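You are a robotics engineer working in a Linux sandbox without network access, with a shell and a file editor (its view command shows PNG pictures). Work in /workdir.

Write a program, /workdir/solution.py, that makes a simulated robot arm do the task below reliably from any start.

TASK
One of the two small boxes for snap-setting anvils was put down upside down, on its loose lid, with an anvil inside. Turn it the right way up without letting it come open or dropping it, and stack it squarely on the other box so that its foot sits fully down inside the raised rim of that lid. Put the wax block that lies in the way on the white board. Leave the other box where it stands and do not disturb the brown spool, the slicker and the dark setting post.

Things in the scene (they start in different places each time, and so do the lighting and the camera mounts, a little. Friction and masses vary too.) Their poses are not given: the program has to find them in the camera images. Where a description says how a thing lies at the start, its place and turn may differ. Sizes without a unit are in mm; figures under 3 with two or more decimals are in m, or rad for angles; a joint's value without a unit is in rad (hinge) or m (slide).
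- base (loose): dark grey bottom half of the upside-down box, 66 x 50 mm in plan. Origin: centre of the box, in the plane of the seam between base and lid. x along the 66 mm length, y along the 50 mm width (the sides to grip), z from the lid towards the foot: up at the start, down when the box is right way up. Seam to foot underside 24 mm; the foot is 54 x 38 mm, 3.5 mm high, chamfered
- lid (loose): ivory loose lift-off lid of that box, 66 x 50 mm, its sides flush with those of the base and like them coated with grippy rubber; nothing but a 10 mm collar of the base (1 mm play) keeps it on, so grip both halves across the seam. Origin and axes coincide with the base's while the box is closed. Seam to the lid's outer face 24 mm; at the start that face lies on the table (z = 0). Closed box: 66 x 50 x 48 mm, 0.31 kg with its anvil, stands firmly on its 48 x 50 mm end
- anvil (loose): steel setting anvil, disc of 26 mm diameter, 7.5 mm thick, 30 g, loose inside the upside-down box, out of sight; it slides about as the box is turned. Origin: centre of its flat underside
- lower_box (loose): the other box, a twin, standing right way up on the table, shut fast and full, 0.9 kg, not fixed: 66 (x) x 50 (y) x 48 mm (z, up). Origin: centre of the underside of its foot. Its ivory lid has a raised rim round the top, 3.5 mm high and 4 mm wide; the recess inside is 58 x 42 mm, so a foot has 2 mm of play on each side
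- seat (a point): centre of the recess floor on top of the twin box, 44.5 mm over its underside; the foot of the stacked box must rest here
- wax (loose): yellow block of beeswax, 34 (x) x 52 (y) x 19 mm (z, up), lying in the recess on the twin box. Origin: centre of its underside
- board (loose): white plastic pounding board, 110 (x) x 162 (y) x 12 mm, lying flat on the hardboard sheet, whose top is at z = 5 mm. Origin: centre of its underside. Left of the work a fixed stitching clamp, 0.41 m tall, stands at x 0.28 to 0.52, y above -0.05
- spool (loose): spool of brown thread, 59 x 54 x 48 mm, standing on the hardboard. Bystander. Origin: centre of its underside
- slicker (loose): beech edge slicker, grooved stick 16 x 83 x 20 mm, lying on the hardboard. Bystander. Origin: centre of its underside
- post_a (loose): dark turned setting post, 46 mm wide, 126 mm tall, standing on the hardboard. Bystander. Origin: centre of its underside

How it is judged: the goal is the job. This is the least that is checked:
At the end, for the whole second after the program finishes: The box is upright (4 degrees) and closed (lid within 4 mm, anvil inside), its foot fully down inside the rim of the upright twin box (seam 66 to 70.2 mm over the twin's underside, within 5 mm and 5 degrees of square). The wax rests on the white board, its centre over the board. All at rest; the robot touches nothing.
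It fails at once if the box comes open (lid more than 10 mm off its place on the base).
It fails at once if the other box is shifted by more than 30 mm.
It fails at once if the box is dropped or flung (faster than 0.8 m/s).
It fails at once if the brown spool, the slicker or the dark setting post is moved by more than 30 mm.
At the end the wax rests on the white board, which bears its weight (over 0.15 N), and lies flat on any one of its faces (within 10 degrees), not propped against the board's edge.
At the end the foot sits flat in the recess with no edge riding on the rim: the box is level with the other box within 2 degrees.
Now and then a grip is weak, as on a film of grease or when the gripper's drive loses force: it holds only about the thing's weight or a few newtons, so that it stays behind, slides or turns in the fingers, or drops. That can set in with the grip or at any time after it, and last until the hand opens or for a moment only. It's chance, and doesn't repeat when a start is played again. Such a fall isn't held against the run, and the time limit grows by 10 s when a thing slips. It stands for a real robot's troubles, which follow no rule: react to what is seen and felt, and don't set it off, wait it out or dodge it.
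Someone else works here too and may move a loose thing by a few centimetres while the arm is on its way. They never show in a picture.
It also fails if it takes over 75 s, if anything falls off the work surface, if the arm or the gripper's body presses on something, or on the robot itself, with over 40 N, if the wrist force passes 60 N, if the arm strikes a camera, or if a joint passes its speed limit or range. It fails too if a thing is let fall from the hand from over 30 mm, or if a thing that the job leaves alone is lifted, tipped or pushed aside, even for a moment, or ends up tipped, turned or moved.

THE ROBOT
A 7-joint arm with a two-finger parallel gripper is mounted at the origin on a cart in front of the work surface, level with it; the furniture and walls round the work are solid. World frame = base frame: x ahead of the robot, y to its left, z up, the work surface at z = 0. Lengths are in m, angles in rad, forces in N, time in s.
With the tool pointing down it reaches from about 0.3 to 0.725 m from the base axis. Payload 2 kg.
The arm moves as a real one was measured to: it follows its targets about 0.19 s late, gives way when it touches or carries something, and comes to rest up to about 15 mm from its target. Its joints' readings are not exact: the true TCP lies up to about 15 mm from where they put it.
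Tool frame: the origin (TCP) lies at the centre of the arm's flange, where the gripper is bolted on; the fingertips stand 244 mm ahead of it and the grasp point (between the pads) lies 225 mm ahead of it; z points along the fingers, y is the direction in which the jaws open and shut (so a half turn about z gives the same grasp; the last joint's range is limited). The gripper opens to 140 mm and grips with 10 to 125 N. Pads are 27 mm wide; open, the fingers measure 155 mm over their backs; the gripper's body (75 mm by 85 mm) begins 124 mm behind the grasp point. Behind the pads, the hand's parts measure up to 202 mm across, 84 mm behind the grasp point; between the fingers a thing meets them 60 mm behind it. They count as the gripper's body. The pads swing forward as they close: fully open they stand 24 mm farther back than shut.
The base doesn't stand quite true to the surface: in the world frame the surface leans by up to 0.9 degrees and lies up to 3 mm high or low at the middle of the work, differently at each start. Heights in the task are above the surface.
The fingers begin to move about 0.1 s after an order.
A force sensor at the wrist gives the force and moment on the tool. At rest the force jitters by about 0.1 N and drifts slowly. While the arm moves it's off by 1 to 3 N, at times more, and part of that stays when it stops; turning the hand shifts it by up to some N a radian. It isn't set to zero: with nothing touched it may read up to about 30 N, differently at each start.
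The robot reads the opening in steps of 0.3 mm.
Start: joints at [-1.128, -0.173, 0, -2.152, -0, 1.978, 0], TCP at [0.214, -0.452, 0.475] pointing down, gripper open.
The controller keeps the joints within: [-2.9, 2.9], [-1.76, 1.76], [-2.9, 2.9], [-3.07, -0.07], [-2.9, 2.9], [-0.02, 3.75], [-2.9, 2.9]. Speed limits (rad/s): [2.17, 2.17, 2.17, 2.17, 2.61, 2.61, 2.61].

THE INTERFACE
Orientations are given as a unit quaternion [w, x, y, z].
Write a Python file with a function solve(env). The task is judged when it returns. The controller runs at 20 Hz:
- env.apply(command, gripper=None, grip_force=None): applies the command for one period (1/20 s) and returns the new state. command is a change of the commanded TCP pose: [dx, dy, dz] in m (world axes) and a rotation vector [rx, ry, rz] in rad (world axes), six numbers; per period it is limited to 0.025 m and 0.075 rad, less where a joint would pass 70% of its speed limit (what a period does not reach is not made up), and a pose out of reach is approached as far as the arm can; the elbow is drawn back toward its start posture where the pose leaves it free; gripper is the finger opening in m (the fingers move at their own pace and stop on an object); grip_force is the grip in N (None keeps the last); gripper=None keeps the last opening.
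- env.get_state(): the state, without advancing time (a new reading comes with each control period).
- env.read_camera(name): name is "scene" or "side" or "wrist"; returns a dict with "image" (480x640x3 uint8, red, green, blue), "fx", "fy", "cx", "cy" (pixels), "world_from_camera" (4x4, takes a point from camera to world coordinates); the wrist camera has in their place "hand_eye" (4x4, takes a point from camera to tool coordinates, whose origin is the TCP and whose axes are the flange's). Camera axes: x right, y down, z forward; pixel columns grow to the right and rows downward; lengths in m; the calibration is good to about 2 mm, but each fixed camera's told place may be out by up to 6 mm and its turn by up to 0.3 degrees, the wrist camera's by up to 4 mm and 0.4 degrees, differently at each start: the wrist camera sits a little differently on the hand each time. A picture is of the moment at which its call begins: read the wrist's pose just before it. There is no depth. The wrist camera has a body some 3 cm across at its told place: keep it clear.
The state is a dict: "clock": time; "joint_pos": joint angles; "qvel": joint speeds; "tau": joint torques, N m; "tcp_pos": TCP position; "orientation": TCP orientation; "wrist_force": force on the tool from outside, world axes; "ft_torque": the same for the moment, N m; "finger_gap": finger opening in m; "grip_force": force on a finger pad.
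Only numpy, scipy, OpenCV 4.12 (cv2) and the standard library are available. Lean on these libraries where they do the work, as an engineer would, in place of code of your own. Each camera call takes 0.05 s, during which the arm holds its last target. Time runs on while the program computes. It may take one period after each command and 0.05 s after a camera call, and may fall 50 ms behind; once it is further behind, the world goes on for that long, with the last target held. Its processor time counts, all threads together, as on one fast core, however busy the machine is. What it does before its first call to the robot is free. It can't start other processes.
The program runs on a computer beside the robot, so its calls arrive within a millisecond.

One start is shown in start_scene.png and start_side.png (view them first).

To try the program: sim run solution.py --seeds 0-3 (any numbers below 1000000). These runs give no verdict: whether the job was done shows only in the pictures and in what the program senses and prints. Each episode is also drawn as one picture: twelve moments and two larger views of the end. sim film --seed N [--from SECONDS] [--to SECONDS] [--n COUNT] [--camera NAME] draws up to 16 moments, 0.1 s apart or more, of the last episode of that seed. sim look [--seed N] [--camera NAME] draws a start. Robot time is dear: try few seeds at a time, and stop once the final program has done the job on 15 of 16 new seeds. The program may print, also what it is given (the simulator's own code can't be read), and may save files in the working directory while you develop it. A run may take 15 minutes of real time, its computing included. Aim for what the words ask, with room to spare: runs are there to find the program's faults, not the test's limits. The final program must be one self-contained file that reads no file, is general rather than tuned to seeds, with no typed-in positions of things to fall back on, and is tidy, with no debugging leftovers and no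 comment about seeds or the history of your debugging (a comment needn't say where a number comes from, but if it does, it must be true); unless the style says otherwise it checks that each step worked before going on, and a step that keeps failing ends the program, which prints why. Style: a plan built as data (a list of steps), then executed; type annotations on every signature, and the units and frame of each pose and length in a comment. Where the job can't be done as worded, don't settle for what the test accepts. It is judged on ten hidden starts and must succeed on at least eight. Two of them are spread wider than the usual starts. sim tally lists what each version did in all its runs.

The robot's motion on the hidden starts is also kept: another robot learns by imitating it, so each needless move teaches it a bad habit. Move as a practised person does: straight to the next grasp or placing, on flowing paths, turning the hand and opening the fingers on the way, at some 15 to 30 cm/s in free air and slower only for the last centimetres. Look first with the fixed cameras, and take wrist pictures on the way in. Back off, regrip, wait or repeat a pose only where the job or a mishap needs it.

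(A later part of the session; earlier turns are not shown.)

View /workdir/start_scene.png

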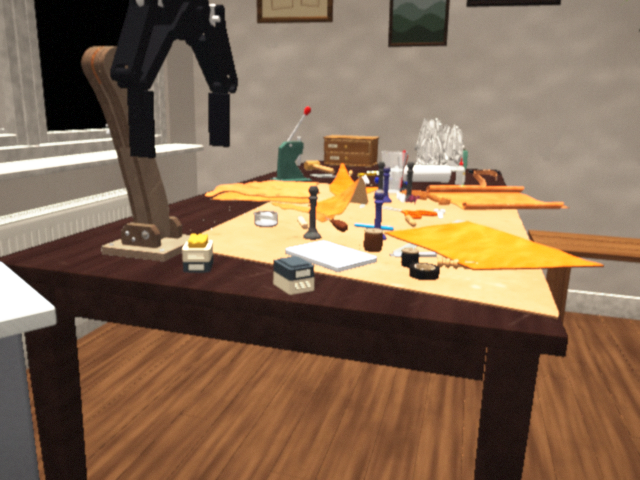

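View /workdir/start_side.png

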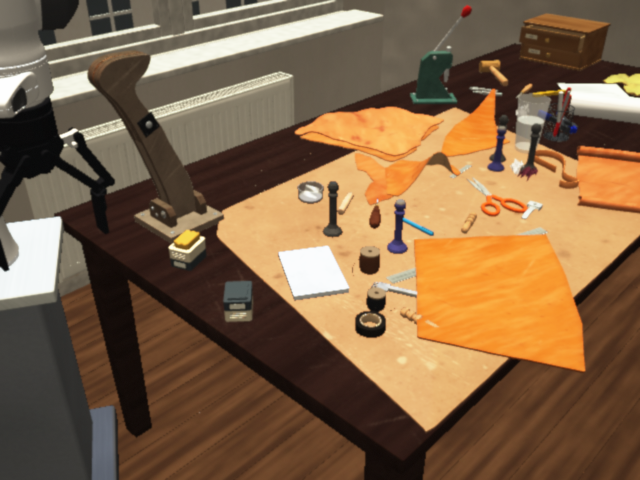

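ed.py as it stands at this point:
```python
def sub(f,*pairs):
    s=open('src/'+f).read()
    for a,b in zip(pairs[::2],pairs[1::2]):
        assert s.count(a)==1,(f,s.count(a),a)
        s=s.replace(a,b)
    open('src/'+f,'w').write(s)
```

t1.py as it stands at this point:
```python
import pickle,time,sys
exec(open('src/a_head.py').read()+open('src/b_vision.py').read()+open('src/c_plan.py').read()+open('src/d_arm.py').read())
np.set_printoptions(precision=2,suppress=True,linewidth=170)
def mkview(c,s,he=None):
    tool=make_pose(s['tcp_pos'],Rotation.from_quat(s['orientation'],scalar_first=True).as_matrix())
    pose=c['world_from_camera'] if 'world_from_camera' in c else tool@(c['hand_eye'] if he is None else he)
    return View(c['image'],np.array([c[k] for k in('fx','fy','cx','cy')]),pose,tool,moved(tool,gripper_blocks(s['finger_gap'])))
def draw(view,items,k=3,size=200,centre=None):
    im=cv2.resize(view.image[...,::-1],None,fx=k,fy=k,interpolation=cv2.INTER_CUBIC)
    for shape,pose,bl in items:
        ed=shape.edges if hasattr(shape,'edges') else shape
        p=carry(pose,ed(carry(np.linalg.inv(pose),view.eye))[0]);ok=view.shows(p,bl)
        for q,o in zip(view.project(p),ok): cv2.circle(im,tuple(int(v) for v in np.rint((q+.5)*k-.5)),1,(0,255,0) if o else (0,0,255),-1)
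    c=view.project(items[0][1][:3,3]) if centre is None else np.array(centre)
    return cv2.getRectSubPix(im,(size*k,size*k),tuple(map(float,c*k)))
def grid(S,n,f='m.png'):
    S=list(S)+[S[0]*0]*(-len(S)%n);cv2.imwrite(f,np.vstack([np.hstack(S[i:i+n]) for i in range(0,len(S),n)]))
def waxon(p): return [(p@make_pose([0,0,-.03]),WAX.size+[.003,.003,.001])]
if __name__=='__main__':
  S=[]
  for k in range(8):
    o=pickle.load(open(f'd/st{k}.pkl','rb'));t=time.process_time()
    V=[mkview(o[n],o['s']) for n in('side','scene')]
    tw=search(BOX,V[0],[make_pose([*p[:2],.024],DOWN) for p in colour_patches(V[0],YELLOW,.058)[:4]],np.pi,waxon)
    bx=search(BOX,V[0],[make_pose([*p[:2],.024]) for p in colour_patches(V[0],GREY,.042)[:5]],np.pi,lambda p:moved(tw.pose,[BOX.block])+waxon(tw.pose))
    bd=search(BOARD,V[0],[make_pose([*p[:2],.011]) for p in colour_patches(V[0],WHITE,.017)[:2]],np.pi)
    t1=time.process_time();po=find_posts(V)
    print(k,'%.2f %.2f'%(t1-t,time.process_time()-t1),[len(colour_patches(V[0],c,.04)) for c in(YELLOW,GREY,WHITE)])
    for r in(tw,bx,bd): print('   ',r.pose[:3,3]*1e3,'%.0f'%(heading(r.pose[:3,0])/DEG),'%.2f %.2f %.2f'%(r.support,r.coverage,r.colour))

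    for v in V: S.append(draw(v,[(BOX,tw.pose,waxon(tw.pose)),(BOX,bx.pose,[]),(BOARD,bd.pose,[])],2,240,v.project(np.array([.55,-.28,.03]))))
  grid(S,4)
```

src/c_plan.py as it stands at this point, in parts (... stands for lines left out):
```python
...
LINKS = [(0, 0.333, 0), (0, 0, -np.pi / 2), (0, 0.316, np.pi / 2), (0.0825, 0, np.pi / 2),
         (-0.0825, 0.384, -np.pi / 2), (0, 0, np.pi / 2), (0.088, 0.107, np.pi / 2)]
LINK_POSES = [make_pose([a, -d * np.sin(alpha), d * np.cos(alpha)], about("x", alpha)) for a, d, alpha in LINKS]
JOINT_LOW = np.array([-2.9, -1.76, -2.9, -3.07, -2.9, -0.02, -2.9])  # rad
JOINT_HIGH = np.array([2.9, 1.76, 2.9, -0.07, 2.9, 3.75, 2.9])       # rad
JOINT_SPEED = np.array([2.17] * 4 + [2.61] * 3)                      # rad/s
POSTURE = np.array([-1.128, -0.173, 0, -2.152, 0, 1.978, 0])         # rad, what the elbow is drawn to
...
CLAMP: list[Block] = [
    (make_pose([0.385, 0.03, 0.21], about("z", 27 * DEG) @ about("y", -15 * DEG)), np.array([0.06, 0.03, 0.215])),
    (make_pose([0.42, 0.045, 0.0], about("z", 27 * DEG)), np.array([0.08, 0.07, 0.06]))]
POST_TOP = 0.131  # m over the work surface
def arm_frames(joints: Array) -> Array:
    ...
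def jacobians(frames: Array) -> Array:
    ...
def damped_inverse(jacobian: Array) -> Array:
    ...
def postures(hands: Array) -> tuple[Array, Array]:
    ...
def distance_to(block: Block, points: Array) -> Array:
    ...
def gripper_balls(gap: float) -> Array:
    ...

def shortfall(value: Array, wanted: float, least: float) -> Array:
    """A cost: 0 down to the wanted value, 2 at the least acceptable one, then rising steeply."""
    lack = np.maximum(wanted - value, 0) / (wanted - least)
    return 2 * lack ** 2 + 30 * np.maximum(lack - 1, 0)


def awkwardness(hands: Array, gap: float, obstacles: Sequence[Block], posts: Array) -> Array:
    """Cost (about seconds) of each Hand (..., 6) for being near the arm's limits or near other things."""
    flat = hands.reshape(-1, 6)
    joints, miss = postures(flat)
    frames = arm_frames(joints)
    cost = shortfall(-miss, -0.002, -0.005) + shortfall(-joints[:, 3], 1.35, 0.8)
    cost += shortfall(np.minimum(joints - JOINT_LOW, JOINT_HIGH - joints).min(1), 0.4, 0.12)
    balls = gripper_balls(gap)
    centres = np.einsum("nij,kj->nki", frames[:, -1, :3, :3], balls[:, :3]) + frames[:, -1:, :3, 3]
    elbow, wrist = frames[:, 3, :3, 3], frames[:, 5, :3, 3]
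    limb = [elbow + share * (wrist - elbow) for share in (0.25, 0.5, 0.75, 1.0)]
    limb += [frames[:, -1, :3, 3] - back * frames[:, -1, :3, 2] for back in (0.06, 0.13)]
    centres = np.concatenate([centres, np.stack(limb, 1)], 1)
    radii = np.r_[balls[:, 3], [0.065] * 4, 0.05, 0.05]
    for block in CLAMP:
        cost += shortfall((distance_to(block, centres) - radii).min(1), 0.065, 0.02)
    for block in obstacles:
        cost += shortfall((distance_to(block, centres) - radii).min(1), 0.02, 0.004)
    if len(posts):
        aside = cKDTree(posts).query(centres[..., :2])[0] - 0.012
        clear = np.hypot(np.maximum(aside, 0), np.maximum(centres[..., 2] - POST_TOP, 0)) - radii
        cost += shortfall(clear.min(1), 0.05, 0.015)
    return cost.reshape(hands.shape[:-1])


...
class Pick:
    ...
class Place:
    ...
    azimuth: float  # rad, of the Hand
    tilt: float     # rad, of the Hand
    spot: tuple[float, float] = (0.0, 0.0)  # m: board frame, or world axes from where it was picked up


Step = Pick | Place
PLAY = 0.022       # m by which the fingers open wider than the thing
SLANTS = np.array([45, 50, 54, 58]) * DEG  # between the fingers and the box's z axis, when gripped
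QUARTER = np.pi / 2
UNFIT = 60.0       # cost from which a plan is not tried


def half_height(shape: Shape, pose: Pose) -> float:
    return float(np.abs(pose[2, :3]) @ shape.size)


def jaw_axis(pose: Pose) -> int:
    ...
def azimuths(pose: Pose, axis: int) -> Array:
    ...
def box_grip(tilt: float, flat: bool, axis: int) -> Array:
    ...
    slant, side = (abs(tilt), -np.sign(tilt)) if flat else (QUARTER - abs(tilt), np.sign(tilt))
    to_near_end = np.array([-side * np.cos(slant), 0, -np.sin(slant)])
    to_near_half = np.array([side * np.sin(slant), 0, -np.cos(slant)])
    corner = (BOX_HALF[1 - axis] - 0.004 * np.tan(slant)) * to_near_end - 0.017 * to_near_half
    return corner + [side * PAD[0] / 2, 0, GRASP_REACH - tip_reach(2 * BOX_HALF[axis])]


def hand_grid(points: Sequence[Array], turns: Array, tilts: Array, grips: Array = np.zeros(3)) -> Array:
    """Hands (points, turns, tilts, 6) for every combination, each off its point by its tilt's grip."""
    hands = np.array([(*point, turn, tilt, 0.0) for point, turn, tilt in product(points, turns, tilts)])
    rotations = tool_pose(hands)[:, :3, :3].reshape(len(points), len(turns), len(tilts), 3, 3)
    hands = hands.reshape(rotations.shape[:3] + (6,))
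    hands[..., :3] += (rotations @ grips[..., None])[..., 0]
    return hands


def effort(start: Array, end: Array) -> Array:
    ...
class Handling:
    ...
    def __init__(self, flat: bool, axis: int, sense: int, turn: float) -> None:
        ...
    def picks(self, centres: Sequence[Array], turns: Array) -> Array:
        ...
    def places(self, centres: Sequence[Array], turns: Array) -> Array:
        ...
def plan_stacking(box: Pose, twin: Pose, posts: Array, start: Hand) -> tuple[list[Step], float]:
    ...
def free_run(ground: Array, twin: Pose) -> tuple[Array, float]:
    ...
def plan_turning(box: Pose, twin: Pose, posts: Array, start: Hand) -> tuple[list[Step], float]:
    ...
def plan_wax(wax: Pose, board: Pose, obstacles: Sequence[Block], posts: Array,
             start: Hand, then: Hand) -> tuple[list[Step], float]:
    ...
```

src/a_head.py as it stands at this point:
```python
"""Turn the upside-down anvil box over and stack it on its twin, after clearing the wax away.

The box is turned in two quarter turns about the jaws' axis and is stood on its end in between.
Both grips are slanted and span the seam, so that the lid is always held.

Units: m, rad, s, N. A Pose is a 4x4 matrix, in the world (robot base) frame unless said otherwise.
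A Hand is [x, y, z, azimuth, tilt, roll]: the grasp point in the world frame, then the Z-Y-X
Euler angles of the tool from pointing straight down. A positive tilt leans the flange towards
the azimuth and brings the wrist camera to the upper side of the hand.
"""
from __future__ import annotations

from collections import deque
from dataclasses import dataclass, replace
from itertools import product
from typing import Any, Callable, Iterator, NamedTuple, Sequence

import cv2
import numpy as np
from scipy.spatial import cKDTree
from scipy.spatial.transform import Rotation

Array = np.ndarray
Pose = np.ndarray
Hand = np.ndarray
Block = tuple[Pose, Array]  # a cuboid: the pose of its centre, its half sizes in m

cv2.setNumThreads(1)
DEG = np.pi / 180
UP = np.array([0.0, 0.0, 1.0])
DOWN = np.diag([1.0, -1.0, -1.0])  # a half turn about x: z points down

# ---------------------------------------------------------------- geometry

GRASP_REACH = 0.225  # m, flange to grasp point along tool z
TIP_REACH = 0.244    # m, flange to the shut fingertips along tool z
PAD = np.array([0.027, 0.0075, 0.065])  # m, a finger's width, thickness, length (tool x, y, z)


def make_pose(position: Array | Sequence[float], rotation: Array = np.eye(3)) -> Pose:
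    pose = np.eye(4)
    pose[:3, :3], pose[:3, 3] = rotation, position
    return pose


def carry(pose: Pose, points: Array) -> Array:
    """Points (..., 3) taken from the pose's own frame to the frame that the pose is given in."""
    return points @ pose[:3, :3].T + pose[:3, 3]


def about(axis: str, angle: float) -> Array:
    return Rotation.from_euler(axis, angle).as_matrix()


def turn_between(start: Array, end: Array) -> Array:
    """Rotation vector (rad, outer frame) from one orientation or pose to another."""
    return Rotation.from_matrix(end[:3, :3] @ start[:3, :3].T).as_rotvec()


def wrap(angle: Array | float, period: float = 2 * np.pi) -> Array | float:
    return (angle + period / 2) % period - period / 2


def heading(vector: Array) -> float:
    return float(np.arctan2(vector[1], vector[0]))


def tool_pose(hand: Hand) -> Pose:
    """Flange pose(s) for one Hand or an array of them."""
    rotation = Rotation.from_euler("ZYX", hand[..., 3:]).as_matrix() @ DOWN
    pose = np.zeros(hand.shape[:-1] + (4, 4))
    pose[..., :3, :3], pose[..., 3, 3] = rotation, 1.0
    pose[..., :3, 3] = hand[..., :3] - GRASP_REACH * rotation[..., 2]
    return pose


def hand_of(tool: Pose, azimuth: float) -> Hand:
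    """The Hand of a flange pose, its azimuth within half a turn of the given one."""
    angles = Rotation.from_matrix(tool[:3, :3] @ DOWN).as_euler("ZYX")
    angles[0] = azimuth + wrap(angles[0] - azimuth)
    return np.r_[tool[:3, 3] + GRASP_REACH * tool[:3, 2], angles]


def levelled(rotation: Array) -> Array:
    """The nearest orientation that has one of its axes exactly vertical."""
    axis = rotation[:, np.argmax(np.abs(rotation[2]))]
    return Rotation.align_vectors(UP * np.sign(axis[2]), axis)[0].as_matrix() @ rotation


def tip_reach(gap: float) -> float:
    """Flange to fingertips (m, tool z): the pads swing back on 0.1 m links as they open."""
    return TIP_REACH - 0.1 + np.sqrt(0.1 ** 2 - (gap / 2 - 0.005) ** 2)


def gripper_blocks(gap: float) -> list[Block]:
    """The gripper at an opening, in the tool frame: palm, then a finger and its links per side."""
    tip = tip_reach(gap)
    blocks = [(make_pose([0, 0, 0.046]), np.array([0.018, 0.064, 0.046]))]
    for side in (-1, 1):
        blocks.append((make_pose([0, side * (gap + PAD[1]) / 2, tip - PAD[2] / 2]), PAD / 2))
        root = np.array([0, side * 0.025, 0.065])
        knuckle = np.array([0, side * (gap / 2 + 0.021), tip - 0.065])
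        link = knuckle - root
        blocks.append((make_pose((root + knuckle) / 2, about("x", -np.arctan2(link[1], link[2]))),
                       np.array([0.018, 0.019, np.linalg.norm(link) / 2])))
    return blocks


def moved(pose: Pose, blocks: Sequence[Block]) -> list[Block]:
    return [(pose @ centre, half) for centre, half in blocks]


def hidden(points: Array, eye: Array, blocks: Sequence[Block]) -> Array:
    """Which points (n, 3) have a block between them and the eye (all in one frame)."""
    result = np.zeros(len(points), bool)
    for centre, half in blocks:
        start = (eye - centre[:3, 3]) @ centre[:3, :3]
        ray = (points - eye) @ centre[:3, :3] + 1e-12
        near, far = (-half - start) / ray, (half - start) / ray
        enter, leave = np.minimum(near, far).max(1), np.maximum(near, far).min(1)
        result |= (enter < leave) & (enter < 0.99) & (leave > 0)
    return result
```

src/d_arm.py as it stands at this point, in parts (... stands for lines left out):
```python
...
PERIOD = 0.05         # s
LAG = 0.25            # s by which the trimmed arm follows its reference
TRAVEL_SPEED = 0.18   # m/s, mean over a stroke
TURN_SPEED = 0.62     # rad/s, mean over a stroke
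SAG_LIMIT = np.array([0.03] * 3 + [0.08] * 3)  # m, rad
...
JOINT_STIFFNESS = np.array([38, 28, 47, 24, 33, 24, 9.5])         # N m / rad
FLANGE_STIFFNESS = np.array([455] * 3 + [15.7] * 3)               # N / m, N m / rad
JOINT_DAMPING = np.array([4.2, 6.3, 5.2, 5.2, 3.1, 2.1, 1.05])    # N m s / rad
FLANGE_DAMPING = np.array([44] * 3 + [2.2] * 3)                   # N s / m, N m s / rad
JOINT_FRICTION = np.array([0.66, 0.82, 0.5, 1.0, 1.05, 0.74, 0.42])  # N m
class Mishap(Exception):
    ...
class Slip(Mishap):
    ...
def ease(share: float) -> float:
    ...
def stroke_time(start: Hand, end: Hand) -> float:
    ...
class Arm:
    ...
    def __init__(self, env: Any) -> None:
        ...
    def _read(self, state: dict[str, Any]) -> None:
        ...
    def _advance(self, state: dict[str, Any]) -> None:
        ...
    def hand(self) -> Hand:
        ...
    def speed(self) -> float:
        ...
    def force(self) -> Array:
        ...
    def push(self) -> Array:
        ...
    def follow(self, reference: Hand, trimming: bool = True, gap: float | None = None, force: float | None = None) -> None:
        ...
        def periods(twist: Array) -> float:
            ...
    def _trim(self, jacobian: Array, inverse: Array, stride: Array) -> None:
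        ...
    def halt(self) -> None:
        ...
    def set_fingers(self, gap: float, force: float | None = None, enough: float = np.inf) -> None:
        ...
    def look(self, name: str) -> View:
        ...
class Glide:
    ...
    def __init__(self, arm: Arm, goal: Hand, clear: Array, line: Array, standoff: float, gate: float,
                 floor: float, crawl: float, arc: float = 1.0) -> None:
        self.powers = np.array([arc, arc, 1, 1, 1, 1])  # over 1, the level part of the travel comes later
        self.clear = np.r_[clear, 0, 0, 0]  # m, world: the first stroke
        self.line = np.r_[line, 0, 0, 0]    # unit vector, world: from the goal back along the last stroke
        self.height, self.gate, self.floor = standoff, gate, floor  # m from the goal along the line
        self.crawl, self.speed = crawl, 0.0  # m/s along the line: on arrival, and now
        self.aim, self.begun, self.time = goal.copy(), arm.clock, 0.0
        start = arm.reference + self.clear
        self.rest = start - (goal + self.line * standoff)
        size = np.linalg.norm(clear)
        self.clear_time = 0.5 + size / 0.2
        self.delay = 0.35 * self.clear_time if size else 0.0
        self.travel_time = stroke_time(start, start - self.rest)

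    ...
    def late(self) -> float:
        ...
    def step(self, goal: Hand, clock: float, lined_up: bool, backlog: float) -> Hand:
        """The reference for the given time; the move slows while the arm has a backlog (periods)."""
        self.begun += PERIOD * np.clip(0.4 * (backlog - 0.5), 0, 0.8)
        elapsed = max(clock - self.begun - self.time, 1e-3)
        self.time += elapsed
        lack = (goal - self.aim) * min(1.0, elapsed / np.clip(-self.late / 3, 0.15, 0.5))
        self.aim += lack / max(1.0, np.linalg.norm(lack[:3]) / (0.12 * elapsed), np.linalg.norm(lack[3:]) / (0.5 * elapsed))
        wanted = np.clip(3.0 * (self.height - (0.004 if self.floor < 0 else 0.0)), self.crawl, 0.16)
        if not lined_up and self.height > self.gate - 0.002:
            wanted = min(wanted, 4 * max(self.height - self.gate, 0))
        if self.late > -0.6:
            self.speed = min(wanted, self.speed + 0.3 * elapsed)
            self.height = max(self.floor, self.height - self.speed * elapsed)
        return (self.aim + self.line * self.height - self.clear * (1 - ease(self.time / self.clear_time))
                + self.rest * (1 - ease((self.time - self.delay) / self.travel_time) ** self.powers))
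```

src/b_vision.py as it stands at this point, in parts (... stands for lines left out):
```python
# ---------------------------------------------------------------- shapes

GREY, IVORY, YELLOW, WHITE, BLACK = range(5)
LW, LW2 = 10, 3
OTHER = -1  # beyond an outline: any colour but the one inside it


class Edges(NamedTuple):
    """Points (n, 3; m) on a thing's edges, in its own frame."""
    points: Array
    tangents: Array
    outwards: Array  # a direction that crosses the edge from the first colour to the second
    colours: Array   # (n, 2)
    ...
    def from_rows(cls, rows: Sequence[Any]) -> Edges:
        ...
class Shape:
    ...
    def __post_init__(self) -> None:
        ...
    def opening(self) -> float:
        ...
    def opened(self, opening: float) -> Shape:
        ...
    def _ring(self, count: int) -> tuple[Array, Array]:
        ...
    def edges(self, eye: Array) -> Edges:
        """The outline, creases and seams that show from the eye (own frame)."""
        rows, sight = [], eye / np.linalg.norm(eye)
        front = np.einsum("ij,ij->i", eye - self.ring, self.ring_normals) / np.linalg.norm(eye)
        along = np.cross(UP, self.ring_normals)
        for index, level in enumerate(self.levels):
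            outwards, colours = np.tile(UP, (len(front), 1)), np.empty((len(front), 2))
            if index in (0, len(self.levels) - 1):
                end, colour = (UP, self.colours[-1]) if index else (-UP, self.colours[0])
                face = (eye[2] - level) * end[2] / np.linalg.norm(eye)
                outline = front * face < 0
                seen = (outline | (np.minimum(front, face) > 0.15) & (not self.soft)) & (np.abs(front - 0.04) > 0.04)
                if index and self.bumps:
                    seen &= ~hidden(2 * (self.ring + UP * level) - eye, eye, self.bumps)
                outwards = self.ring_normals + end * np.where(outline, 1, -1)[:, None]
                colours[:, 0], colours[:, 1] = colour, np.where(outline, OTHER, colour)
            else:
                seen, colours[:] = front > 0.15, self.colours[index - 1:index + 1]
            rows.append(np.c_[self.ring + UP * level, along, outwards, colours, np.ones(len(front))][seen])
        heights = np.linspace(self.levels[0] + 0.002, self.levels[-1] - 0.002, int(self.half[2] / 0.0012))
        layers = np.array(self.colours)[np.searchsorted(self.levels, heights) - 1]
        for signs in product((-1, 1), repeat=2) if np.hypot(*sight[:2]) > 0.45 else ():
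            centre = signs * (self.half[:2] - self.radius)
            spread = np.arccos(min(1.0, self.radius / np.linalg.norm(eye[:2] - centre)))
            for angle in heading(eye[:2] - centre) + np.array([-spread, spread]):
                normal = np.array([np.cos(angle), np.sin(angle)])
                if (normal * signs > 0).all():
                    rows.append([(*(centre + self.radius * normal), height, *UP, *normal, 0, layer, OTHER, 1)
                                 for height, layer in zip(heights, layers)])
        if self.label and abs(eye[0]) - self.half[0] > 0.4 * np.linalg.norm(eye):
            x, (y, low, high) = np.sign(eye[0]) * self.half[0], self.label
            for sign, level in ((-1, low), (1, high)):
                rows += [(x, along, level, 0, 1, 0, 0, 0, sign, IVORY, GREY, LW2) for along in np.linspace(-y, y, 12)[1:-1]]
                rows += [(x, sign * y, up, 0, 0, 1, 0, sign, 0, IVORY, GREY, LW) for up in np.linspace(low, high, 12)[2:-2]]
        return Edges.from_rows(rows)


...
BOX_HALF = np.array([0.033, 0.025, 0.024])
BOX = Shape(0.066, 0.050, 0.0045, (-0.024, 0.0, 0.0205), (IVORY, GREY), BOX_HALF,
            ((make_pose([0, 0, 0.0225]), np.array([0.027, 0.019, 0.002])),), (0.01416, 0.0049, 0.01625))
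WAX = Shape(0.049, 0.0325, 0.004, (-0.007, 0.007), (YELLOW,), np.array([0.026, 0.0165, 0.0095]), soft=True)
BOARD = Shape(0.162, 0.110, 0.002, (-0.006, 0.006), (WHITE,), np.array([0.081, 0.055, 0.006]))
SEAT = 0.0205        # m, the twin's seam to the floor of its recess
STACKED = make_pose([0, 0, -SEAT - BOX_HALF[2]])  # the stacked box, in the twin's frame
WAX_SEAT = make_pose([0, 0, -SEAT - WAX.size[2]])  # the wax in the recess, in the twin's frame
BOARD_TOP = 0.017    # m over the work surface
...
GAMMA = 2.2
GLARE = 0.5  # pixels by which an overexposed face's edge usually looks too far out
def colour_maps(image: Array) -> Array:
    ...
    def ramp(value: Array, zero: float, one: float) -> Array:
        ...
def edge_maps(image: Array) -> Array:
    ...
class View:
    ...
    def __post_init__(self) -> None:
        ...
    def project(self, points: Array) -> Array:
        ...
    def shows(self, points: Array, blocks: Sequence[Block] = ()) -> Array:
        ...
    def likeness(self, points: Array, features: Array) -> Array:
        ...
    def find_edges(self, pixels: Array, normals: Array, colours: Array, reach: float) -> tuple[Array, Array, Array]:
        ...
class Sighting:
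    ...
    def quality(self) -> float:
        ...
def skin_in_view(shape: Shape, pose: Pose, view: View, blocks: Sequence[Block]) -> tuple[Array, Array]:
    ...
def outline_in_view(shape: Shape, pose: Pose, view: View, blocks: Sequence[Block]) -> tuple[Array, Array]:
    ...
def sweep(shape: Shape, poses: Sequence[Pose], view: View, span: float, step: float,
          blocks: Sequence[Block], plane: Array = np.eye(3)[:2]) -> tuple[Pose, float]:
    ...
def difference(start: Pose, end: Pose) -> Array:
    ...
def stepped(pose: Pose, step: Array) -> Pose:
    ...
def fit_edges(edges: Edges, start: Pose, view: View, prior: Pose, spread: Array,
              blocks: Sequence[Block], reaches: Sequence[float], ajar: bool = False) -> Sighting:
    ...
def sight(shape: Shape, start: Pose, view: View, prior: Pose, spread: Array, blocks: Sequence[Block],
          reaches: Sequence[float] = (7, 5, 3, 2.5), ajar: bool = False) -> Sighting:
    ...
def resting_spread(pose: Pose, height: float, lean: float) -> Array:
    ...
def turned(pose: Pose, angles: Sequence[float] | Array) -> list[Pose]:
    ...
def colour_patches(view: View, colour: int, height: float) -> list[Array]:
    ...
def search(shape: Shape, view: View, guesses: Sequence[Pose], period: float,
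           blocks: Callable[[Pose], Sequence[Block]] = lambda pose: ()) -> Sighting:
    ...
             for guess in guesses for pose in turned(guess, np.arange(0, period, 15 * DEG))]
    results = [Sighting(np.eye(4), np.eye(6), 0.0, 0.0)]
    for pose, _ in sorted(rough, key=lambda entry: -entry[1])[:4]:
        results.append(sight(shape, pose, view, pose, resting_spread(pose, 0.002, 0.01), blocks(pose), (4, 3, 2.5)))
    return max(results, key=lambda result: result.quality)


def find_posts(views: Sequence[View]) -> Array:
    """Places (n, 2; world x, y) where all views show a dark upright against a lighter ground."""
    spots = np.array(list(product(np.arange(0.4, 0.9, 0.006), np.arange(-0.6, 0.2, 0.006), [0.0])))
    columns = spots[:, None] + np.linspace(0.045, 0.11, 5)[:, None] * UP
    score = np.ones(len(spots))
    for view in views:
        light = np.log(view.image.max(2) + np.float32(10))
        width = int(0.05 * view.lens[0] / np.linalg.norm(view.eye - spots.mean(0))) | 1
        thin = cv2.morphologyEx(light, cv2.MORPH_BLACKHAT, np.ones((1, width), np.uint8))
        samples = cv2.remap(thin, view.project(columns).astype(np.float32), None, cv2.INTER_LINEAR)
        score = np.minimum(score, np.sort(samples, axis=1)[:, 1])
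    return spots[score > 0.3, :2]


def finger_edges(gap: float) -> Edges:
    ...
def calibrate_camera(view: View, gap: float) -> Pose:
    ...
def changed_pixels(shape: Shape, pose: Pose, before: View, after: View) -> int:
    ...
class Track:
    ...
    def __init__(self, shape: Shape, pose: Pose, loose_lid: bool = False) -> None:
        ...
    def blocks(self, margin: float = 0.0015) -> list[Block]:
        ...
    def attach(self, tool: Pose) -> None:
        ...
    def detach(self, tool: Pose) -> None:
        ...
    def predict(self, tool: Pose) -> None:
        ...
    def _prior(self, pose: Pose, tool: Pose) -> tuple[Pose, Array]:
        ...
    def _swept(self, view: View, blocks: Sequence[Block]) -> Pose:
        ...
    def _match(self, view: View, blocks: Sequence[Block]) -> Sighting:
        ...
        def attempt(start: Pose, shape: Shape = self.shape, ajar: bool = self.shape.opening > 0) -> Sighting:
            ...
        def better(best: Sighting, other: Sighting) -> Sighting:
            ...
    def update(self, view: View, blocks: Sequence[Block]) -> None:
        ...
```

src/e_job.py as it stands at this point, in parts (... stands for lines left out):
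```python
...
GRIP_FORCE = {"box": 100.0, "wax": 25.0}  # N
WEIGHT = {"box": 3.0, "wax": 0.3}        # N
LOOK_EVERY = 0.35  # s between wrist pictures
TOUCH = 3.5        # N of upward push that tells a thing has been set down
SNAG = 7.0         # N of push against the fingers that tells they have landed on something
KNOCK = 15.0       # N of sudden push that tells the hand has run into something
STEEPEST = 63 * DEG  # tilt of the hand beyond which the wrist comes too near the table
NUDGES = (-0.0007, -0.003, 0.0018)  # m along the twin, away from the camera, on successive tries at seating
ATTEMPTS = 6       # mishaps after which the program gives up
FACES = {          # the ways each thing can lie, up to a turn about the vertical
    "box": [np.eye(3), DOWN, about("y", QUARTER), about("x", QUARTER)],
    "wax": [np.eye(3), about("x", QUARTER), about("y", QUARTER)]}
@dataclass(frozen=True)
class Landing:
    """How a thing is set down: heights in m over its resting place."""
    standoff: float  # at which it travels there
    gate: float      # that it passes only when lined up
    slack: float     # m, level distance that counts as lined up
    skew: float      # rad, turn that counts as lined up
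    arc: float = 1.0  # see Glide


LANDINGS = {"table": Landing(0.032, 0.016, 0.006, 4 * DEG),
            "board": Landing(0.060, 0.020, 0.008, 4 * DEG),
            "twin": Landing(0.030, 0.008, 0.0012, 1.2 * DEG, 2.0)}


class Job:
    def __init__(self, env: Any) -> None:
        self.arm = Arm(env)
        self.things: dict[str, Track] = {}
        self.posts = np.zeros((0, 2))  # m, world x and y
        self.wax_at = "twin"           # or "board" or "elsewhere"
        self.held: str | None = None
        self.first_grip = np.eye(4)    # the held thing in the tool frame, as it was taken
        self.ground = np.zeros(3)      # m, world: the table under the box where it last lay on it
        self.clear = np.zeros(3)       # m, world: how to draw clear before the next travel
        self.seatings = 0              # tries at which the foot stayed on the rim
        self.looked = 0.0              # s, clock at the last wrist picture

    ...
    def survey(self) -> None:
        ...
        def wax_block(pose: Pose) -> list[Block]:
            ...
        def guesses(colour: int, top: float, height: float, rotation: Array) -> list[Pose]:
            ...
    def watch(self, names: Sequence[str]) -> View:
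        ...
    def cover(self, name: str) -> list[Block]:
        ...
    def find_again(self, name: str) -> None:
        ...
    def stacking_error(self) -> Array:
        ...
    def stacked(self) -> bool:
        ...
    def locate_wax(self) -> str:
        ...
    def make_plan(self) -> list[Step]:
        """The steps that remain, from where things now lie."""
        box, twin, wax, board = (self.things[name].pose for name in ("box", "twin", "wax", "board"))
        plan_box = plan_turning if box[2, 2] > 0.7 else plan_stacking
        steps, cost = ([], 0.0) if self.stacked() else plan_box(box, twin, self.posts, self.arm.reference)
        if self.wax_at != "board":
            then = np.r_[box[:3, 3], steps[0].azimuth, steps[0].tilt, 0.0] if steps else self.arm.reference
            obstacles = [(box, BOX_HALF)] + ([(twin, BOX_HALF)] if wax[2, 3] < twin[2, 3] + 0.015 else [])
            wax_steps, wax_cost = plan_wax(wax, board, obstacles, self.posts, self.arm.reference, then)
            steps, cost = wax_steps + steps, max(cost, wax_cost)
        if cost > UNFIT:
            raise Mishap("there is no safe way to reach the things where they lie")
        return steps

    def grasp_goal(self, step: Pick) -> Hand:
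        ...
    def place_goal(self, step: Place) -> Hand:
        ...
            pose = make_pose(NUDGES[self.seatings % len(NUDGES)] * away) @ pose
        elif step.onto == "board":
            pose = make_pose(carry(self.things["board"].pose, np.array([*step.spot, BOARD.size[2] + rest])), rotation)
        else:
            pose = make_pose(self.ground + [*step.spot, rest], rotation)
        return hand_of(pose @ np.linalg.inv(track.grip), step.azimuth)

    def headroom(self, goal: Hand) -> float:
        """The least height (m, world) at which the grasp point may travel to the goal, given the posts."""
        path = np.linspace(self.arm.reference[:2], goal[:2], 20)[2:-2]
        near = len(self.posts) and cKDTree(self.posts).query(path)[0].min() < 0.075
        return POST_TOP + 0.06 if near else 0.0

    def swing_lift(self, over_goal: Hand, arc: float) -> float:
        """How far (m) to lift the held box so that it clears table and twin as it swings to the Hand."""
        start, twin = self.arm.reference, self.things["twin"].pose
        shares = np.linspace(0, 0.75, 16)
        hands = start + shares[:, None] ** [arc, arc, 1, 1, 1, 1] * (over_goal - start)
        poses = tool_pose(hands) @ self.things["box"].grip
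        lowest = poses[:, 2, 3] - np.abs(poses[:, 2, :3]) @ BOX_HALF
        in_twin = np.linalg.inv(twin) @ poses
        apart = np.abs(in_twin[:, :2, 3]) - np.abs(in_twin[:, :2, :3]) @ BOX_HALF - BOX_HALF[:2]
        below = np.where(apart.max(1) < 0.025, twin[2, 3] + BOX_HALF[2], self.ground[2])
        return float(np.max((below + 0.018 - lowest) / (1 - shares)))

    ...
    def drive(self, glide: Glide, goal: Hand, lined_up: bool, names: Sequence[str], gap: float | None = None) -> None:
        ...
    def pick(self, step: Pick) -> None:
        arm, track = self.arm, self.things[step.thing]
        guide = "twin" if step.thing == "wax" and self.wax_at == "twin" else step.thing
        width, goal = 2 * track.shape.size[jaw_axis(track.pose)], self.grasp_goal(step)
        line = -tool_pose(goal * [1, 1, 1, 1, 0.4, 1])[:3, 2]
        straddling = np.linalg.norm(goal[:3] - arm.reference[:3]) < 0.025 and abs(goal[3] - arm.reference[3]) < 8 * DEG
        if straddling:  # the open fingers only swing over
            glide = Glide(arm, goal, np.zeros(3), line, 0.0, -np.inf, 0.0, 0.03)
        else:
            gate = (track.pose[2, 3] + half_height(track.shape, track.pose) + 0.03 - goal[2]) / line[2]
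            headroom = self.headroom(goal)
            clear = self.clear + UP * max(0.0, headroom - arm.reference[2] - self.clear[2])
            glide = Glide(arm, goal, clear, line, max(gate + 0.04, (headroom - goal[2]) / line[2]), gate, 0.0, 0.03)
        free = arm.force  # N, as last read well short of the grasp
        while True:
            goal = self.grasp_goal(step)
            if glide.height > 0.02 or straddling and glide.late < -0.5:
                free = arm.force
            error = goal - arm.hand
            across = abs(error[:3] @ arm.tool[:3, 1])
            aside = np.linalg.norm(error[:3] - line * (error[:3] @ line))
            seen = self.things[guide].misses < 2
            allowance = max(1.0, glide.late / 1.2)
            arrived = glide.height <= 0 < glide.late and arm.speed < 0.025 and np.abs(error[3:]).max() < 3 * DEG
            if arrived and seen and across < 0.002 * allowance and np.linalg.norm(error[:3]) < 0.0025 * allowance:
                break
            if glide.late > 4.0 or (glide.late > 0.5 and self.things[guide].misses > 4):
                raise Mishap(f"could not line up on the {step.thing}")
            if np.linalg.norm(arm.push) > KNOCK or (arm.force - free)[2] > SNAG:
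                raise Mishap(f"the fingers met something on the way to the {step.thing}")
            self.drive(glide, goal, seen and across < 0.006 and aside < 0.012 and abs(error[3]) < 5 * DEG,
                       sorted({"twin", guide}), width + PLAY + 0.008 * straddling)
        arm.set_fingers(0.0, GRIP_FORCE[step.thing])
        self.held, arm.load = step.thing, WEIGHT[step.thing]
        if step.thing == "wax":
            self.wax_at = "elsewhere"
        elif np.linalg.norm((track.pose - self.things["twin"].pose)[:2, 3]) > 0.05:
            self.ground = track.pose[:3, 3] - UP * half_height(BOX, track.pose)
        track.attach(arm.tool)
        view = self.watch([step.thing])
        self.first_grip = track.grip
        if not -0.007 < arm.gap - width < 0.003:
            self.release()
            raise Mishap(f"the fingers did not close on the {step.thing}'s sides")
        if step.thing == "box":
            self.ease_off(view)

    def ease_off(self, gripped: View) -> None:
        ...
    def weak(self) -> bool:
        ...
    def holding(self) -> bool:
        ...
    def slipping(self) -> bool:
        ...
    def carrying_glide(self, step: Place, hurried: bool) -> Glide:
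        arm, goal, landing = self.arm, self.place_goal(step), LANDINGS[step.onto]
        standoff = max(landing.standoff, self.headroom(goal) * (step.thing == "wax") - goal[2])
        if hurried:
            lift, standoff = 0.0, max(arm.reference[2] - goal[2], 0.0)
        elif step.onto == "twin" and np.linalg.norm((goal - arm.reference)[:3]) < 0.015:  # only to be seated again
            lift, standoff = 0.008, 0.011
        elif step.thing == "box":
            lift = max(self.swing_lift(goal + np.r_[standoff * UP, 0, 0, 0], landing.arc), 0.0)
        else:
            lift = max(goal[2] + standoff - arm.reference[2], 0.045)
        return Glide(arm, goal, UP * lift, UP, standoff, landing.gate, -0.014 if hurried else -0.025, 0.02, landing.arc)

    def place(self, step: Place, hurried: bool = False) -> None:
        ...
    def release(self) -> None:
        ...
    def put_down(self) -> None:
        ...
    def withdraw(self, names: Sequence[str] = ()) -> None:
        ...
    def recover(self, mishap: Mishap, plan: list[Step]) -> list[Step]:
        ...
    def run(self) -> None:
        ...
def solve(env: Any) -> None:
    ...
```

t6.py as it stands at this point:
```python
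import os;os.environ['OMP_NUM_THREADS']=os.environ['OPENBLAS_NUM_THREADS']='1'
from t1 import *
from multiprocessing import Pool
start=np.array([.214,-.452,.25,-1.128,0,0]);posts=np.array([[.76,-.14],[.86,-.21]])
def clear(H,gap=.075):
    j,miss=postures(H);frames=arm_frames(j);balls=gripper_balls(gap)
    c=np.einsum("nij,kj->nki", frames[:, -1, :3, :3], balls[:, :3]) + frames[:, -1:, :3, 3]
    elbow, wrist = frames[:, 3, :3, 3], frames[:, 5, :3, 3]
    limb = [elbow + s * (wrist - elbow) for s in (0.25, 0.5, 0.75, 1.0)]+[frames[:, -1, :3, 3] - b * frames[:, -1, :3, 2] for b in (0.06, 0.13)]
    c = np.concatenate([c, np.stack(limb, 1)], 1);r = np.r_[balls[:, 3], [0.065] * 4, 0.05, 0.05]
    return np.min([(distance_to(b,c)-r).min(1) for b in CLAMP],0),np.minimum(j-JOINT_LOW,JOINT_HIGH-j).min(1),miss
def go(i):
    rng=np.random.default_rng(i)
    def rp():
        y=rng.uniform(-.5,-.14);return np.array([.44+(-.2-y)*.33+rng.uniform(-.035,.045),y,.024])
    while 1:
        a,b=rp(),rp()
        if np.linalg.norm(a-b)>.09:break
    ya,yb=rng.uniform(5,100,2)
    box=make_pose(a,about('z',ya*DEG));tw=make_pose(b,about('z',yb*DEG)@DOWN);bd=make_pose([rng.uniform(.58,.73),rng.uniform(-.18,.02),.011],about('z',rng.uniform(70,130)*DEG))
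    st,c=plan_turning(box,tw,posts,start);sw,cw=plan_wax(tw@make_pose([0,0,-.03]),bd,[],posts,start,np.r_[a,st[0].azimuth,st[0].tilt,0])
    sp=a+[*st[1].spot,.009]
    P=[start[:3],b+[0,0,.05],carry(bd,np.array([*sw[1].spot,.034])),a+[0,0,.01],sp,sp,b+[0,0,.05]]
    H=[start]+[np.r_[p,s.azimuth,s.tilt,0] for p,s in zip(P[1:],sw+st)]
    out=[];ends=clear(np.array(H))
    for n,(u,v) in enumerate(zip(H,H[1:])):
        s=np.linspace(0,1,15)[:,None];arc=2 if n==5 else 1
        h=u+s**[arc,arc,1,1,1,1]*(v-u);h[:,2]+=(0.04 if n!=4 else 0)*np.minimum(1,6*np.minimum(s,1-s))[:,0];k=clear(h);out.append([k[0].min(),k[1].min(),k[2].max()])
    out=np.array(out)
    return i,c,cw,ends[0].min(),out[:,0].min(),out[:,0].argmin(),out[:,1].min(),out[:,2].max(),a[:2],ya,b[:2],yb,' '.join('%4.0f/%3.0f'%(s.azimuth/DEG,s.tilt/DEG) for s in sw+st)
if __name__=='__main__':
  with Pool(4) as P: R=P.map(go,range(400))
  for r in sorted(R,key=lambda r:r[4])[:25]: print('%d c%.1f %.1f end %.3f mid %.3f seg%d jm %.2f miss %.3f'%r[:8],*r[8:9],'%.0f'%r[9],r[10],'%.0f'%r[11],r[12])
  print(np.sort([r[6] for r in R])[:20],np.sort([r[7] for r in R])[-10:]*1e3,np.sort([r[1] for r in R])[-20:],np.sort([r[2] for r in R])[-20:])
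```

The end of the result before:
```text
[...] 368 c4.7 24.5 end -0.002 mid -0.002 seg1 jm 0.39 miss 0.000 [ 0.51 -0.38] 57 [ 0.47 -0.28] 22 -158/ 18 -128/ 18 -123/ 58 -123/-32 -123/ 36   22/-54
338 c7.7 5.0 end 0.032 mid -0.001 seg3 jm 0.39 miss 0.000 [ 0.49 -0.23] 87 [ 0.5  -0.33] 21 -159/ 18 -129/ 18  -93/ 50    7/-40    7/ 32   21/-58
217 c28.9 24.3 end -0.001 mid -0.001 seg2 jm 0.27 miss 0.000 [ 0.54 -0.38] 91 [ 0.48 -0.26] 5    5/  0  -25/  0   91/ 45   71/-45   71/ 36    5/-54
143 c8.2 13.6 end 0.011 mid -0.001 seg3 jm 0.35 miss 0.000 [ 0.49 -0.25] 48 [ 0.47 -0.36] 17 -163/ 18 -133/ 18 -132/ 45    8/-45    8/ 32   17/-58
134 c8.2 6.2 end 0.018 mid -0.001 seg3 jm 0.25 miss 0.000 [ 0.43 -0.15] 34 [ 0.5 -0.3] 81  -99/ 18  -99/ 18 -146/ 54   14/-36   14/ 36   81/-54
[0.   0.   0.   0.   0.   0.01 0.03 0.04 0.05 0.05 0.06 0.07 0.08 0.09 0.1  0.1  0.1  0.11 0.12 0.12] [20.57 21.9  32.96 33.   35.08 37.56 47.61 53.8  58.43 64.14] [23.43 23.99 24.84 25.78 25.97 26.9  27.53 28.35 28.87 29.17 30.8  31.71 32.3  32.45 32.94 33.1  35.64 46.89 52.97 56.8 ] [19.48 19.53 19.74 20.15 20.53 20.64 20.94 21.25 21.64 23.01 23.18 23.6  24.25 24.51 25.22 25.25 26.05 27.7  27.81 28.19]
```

```bash
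cd /workdir; cp -r src src_v14; python3 - <<'E'
s=open('src/c_plan.py').read()
i=s.index('def hand_grid(');
new='''def headroom(start: Array, end: Array, posts: cKDTree) -> Array:
    """The least height (m, world) at which the grasp point may travel between Hands (..., 6), given the posts."""
    path = np.linspace(start[..., :2], end[..., :2], 20)[2:-2]
    return (POST_TOP + 0.06) * (posts.query(path)[0].min(0) < 0.075)


def free_run(ground: Array, twin: Pose) -> tuple[Array, float]:
    """Direction and length (m, world) of the free, flat table from where the box lay towards the twin."""
    way = (twin[:3, 3] - ground) * [1, 1, 0]
    return way / np.linalg.norm(way), max(float(np.linalg.norm(way)) - 0.11, 0.0)


class Option(NamedTuple):
    """One way to do a step. It can follow an option of the step before whose `gives` equals its `needs`."""
    step: Step
    centre: Array  # m, world: of the thing
    grip: Array    # m, tool axes: from there to the grasp point
    cost: float    # about seconds
    needs: int
    gives: int


class Stage(NamedTuple):
    """All the ways to do one step."""
    options: list[Option]
    gap: float                   # m, opening of the fingers
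    obstacles: Sequence[Block]   # world frame
    arc: float = 1.0             # of the travel to it, see Glide

    def hands(self) -> Array:
        hands = np.array([(*way.centre, way.step.azimuth, way.step.tilt, 0.0) for way in self.options])
        hands[:, :3] += np.einsum("nij,nj->ni", tool_pose(hands)[:, :3, :3], [way.grip for way in self.options])
        return hands


def wax_stages(wax: Pose, board: Pose, obstacles: Sequence[Block]) -> list[Stage]:
    """The carry of the wax to the board."""
    axis = jaw_axis(wax)
    gap, turns = 2 * WAX.size[axis] + PLAY, azimuths(wax, axis)
    spots = list(product((-0.04, -0.02, 0.0, 0.02, 0.04), (-0.016, 0.0, 0.016)))
    picks, places = [], []
    for index, tilt in enumerate(np.array([-18, -9, 0, 9, 18]) * DEG):
        picks += [Option(Pick("wax", turn, tilt), wax[:3, 3] + 0.018 * UP, np.zeros(3), 1.5 * abs(tilt), 0, index)
                  for turn in turns]
        places += [Option(Place("wax", "board", turn + swing, tilt, spot), carry(board, np.array([*spot, 0.034])),
                          np.zeros(3), 8 * np.hypot(*spot), index, 0)
                   for spot, turn, swing in product(spots, turns, np.array([-60, -30, 0, 30, 60]) * DEG)]
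    return [Stage(picks, gap, obstacles), Stage(places, gap, [])]


def turning_stages(box: Pose, twin: Pose) -> list[Stage]:
    """The two carries of an upside-down box, which is stood on end in between."""
    gap, others = 2 * BOX_HALF[1] + PLAY, [(twin, BOX_HALF)]
    way, length = free_run(box[:3, 3], twin)
    stands = list(product([way * run for run in np.arange(0, length + 0.001, 0.04)],
                          (azimuths(box, 1)[:, None] + np.arange(-80, 81, 20) * DEG).ravel()))
    first, down, up, last = [], [], [], []
    for index, (slant, cost) in enumerate(SLANTS):
        flat, on_end = box_grip(slant, True, 1), box_grip(QUARTER - slant, False, 1)
        first += [Option(Pick("box", turn, slant), box[:3, 3], flat, cost, 0, index) for turn in azimuths(box, 1)]
        for stand, (shift, turn) in enumerate(stands):
            centre = box[:3, 3] + shift + UP * (BOX_HALF[0] - BOX_HALF[2])
            down.append(Option(Place("box", "table", turn, slant - QUARTER, tuple(shift[:2])), centre, flat, 0, index, stand))
            up.append(Option(Pick("box", turn, QUARTER - slant), centre, on_end, cost, stand, index))
        last += [Option(Place("box", "twin", turn, -slant), (twin @ STACKED)[:3, 3], on_end, 0, index, 0)
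                 for turn in azimuths(twin, 1)]
    return [Stage(first, gap, others), Stage(down, gap + 0.008, others), Stage(up, gap + 0.008, others),
            Stage(last, gap, [], STACKING_ARC)]


def stacking_stages(box: Pose, twin: Pose) -> list[Stage]:
    """The one carry of a box that needs at most a quarter turn."""
    axis, upright = jaw_axis(box), box[2, 2] < -0.7
    gap = 2 * BOX_HALF[axis] + PLAY
    others = [(twin, BOX_HALF)] if np.linalg.norm((box - twin)[:2, 3]) > 0.04 else []
    picks, places = [], []
    for index, (turn, (slant, cost)) in enumerate(product(azimuths(box, axis), SLANTS)):
        # The hand comes from the lid's side and, if it can, ends with the camera low, where it sees the twin.
        sense = -1 if upright or np.cos(turn - heading(box[:3, 2])) > 0 else 1
        take, give = (-slant, -slant) if upright else (sense * (QUARTER - slant), -sense * slant)
        grip = box_grip(take, upright, axis)
        picks.append(Option(Pick("box", turn, take), box[:3, 3], grip, cost, 0, index))
        places += [Option(Place("box", "twin", end, give), (twin @ STACKED)[:3, 3], grip, 4.0 * (give > 0), index, 0)
                   for end in azimuths(twin, axis)]
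    return [Stage(picks, gap, others), Stage(places, gap, [], STACKING_ARC)]


def effort(start: Array, end: Array) -> Array:
    """Cost (about seconds) of going between Hands."""
    change = end - start
    return 3 * np.linalg.norm(change[..., :3], axis=-1) + 0.6 * np.abs(change[..., 3]) + 0.2 * np.abs(change[..., 4])


def way_cost(starts: Array, ends: Array, stage: Stage, posts: cKDTree) -> Array:
    """The worst awkwardness on the way from each start to its end (n, 6), at about the height of travel."""
    hands = starts + blend(np.array([0.2, 0.4, 0.6, 0.8])[:, None, None], stage.arc) * (ends - starts)
    lift = 0.04 * (np.linalg.norm((ends - starts)[:, :4], axis=1) > 0.04)
    hands[..., 2] = np.maximum(hands[..., 2] + lift, headroom(starts, ends, posts))
    return awkwardness(hands, stage.gap, [], posts).max(0)


def cheapest_steps(start: Hand, stages: Sequence[Stage], posts: cKDTree) -> tuple[list[Step], float]:
    """The cheapest chain of one option per stage, and its cost. Only promising ways between options are checked."""
    hands, gives, links = [start[None]], [0], []  # a link: cost from each option to each of the next stage
    for stage in stages:
        hands.append(stage.hands())
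        own = awkwardness(hands[-1], stage.gap, stage.obstacles, posts) + [way.cost for way in stage.options]
        fits = np.equal.outer(gives, [way.needs for way in stage.options])
        links.append(np.where(fits, effort(hands[-2][:, None], hands[-1]) + own, np.inf))
        gives = [way.gives for way in stage.options]
    unchecked = [np.isfinite(link) for link in links]
    while True:
        ahead = [np.zeros(len(hands[-1]))]  # least cost from each option to the end
        for link in reversed(links):
            ahead.insert(0, (link + ahead[0]).min(1))
        chain = [0]
        for link, rest in zip(links, ahead[1:]):
            chain.append(int((link[chain[-1]] + rest).argmin()))
        doubts = [new[a, b] for new, a, b in zip(unchecked, chain, chain[1:])]
        if not any(doubts):
            return [stage.options[index].step for stage, index in zip(stages, chain[1:])], float(ahead[0][0])
        behind = np.zeros(1)  # least cost from the start to each option
        for index, (link, new) in enumerate(zip(links, unchecked)):
            if doubts[index]:
                a, b = np.nonzero(new)
                best = np.argsort(behind[a] + link[a, b] + ahead[index + 1][b])[:24]
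                a, b = a[best], b[best]
                link[a, b] += way_cost(hands[index][a], hands[index + 1][b], stages[index], posts)
                new[a, b] = False
            behind = (behind[:, None] + link).min(0)


'''
open('src/c_plan.py','w').write(s[:i]+new)
from ed import sub
sub('src/c_plan.py','''SLANTS = np.array([45, 50, 54, 58]) * DEG  # between the fingers and the box's z axis, when gripped
''','''# Angles (rad) between the fingers and the box's z axis, and their costs: flatter pads hold the far half better.
SLANTS = [(45 * DEG, 1.5), (50 * DEG, 0.4), (54 * DEG, 0.0), (58 * DEG, 0.1)]
''','UNFIT = 60.0       # cost from which a plan is not tried','STACKING_ARC = 2.0  # the box is turned first and brought over the twin last\nUNFIT = 120.0      # cost from which a plan is not tried',
'posts: Array) -> Array:\n    """Cost (about seconds) of each','posts: cKDTree) -> Array:\n    """Cost (about seconds) of each',
'''    if len(posts):
        aside = cKDTree(posts).query(centres[..., :2])[0] - 0.012
        clear = np.hypot(np.maximum(aside, 0), np.maximum(centres[..., 2] - POST_TOP, 0)) - radii
        cost += shortfall(clear.min(1), 0.05, 0.015)
''','''    aside = posts.query(centres[..., :2], distance_upper_bound=0.15)[0] - 0.012
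    clear = np.hypot(np.maximum(aside, 0), np.maximum(centres[..., 2] - POST_TOP, 0)) - radii
    cost += shortfall(clear.min(1), 0.05, 0.015)
''')
sub('src/a_head.py','def levelled(','''def blend(share: Array | float, arc: float) -> Array:
    """How far each part of a Hand has got at a share of a travel; an arc over 1 makes x and y come later."""
    return share ** np.array([arc, arc, 1, 1, 1, 1])


def levelled(''')
sub('src/d_arm.py',"        self.powers = np.array([arc, arc, 1, 1, 1, 1])  # over 1, the level part of the travel comes later\n","        self.arc = arc                      # see blend\n",
"(1 - ease((self.time - self.delay) / self.travel_time) ** self.powers))","(1 - blend(ease((self.time - self.delay) / self.travel_time), self.arc)))")
sub('src/c_plan.py','see Glide','see blend')
sub('src/b_vision.py','LW, LW2 = 10, 3\n','','OTHER = -1  # beyond an outline: any colour but the one inside it\n','OTHER = -1  # beyond an outline: any colour but the one inside it\nLEVEL_TRUST, UPRIGHT_TRUST = 3, 30  # of a label\'s crisp edges against an outline; its width tells the distance\n',
'''                rows += [(x, along, level, 0, 1, 0, 0, 0, sign, IVORY, GREY, LW2) for along in np.linspace(-y, y, 12)[1:-1]]
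                rows += [(x, sign * y, up, 0, 0, 1, 0, sign, 0, IVORY, GREY, LW) for up in np.linspace(low, high, 12)[2:-2]]
''','''                rows += [(x, along, level, 0, 1, 0, 0, 0, sign, IVORY, GREY, LEVEL_TRUST)
                         for along in np.linspace(-y, y, 12)[1:-1]]
                rows += [(x, sign * y, up, 0, 0, 1, 0, sign, 0, IVORY, GREY, UPRIGHT_TRUST)
                         for up in np.linspace(low, high, 12)[2:-2]]
''','def find_posts(views: Sequence[View]) -> Array:\n    """Places (n, 2; world x, y)','def find_posts(views: Sequence[View]) -> cKDTree:\n    """Places (m; world x, y)','return spots[score > 0.3, :2]','return cKDTree(spots[score > 0.3, :2])')
sub('src/e_job.py','''        plan_box = plan_turning if box[2, 2] > 0.7 else plan_stacking
        steps, cost = ([], 0.0) if self.stacked() else plan_box(box, twin, self.posts, self.arm.reference)
        if self.wax_at != "board":
            then = np.r_[box[:3, 3], steps[0].azimuth, steps[0].tilt, 0.0] if steps else self.arm.reference
            obstacles = [(box, BOX_HALF)] + ([(twin, BOX_HALF)] if wax[2, 3] < twin[2, 3] + 0.015 else [])
            wax_steps, wax_cost = plan_wax(wax, board, obstacles, self.posts, self.arm.reference, then)
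            steps, cost = wax_steps + steps, max(cost, wax_cost)
''','''        stages = []
        if self.wax_at != "board":
            obstacles = [(box, BOX_HALF)] + ([(twin, BOX_HALF)] if wax[2, 3] < twin[2, 3] + 0.015 else [])
            stages += wax_stages(wax, board, obstacles)
        if not self.stacked():
            stages += (turning_stages if box[2, 2] > 0.7 else stacking_stages)(box, twin)
        steps, cost = cheapest_steps(self.arm.reference, stages, self.posts)
''','''    def headroom(self, goal: Hand) -> float:
        """The least height (m, world) at which the grasp point may travel to the goal, given the posts."""
        path = np.linspace(self.arm.reference[:2], goal[:2], 20)[2:-2]
        near = len(self.posts) and cKDTree(self.posts).query(path)[0].min() < 0.075
        return POST_TOP + 0.06 if near else 0.0

''','','shares[:, None] ** [arc, arc, 1, 1, 1, 1] *','blend(shares[:, None], arc) *',
'''            headroom = self.headroom(goal)
            clear = self.clear + UP * max(0.0, headroom - arm.reference[2] - self.clear[2])
            glide = Glide(arm, goal, clear, line, max(gate + 0.04, (headroom - goal[2]) / line[2]), gate, 0.0, 0.03)
''','''            lowest = headroom(arm.reference, goal, self.posts)
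            clear = self.clear + UP * max(0.0, lowest - arm.reference[2] - self.clear[2])
            glide = Glide(arm, goal, clear, line, max(gate + 0.04, (lowest - goal[2]) / line[2]), gate, 0.0, 0.03)
''','self.headroom(goal) * (step','headroom(arm.reference, goal, self.posts) * (step',
'self.posts = np.zeros((0, 2))  # m, world x and y','self.posts = cKDTree(np.zeros((0, 2)))  # m, world x and y','# see Glide','# see blend','1.2 * DEG, 2.0)','1.2 * DEG, STACKING_ARC)')
sub('t6.py',"posts=np.array([[.76,-.14],[.86,-.21]])","posts=cKDTree(np.array([[.76,-.14],[.86,-.21]]))",
"    st,c=plan_turning(box,tw,posts,start);sw,cw=plan_wax(tw@make_pose([0,0,-.03]),bd,[],posts,start,np.r_[a,st[0].azimuth,st[0].tilt,0])\n",
"    t=time.process_time();S,c=cheapest_steps(start,wax_stages(tw@make_pose([0,0,-.03]),bd,[])+turning_stages(box,tw),posts);cw=time.process_time()-t;sw,st=S[:2],S[2:]\n")
E
python3 t6.py; python3 -c "
from scipy.spatial import cKDTree;import numpy as np
print(cKDTree(np.zeros((0,2))).query(np.zeros((3,2,2)),distance_upper_bound=.1)[0])"
```

```text
[[inf inf]
 [inf inf]
 [inf inf]]
Traceback (most recent call last):
  File "<stdin>", line 138, in <module>
  File "/workdir/ed.py", line 2, in sub
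    s=open('src/'+f).read()
      ~~~~^^^^^^^^^^
FileNotFoundError: [Errno 2] No such file or directory: 'src/src/c_plan.py'
multiprocessing.pool.RemoteTraceback: 
"""
Traceback (most recent call last):
  File "/workdir/t6.py", line 21, in go
    st,c=plan_turning(box,tw,posts,start);sw,cw=plan_wax(tw@make_pose([0,0,-.03]),bd,[],posts,start,np.r_[a,st[0].azimuth,st[0].tilt,0])
         ^^^^^^^^^^^^
NameError: name 'plan_turning' is not defined
"""

The above exception was the direct cause of the following exception:

Traceback (most recent call last):
  File "/workdir/t6.py", line 32, in <module>
    with Pool(4) as P: R=P.map(go,range(400))
                         ~~~~~^^^^^^^^^^^^^^^
NameError: name 'plan_turning' is not defined
```

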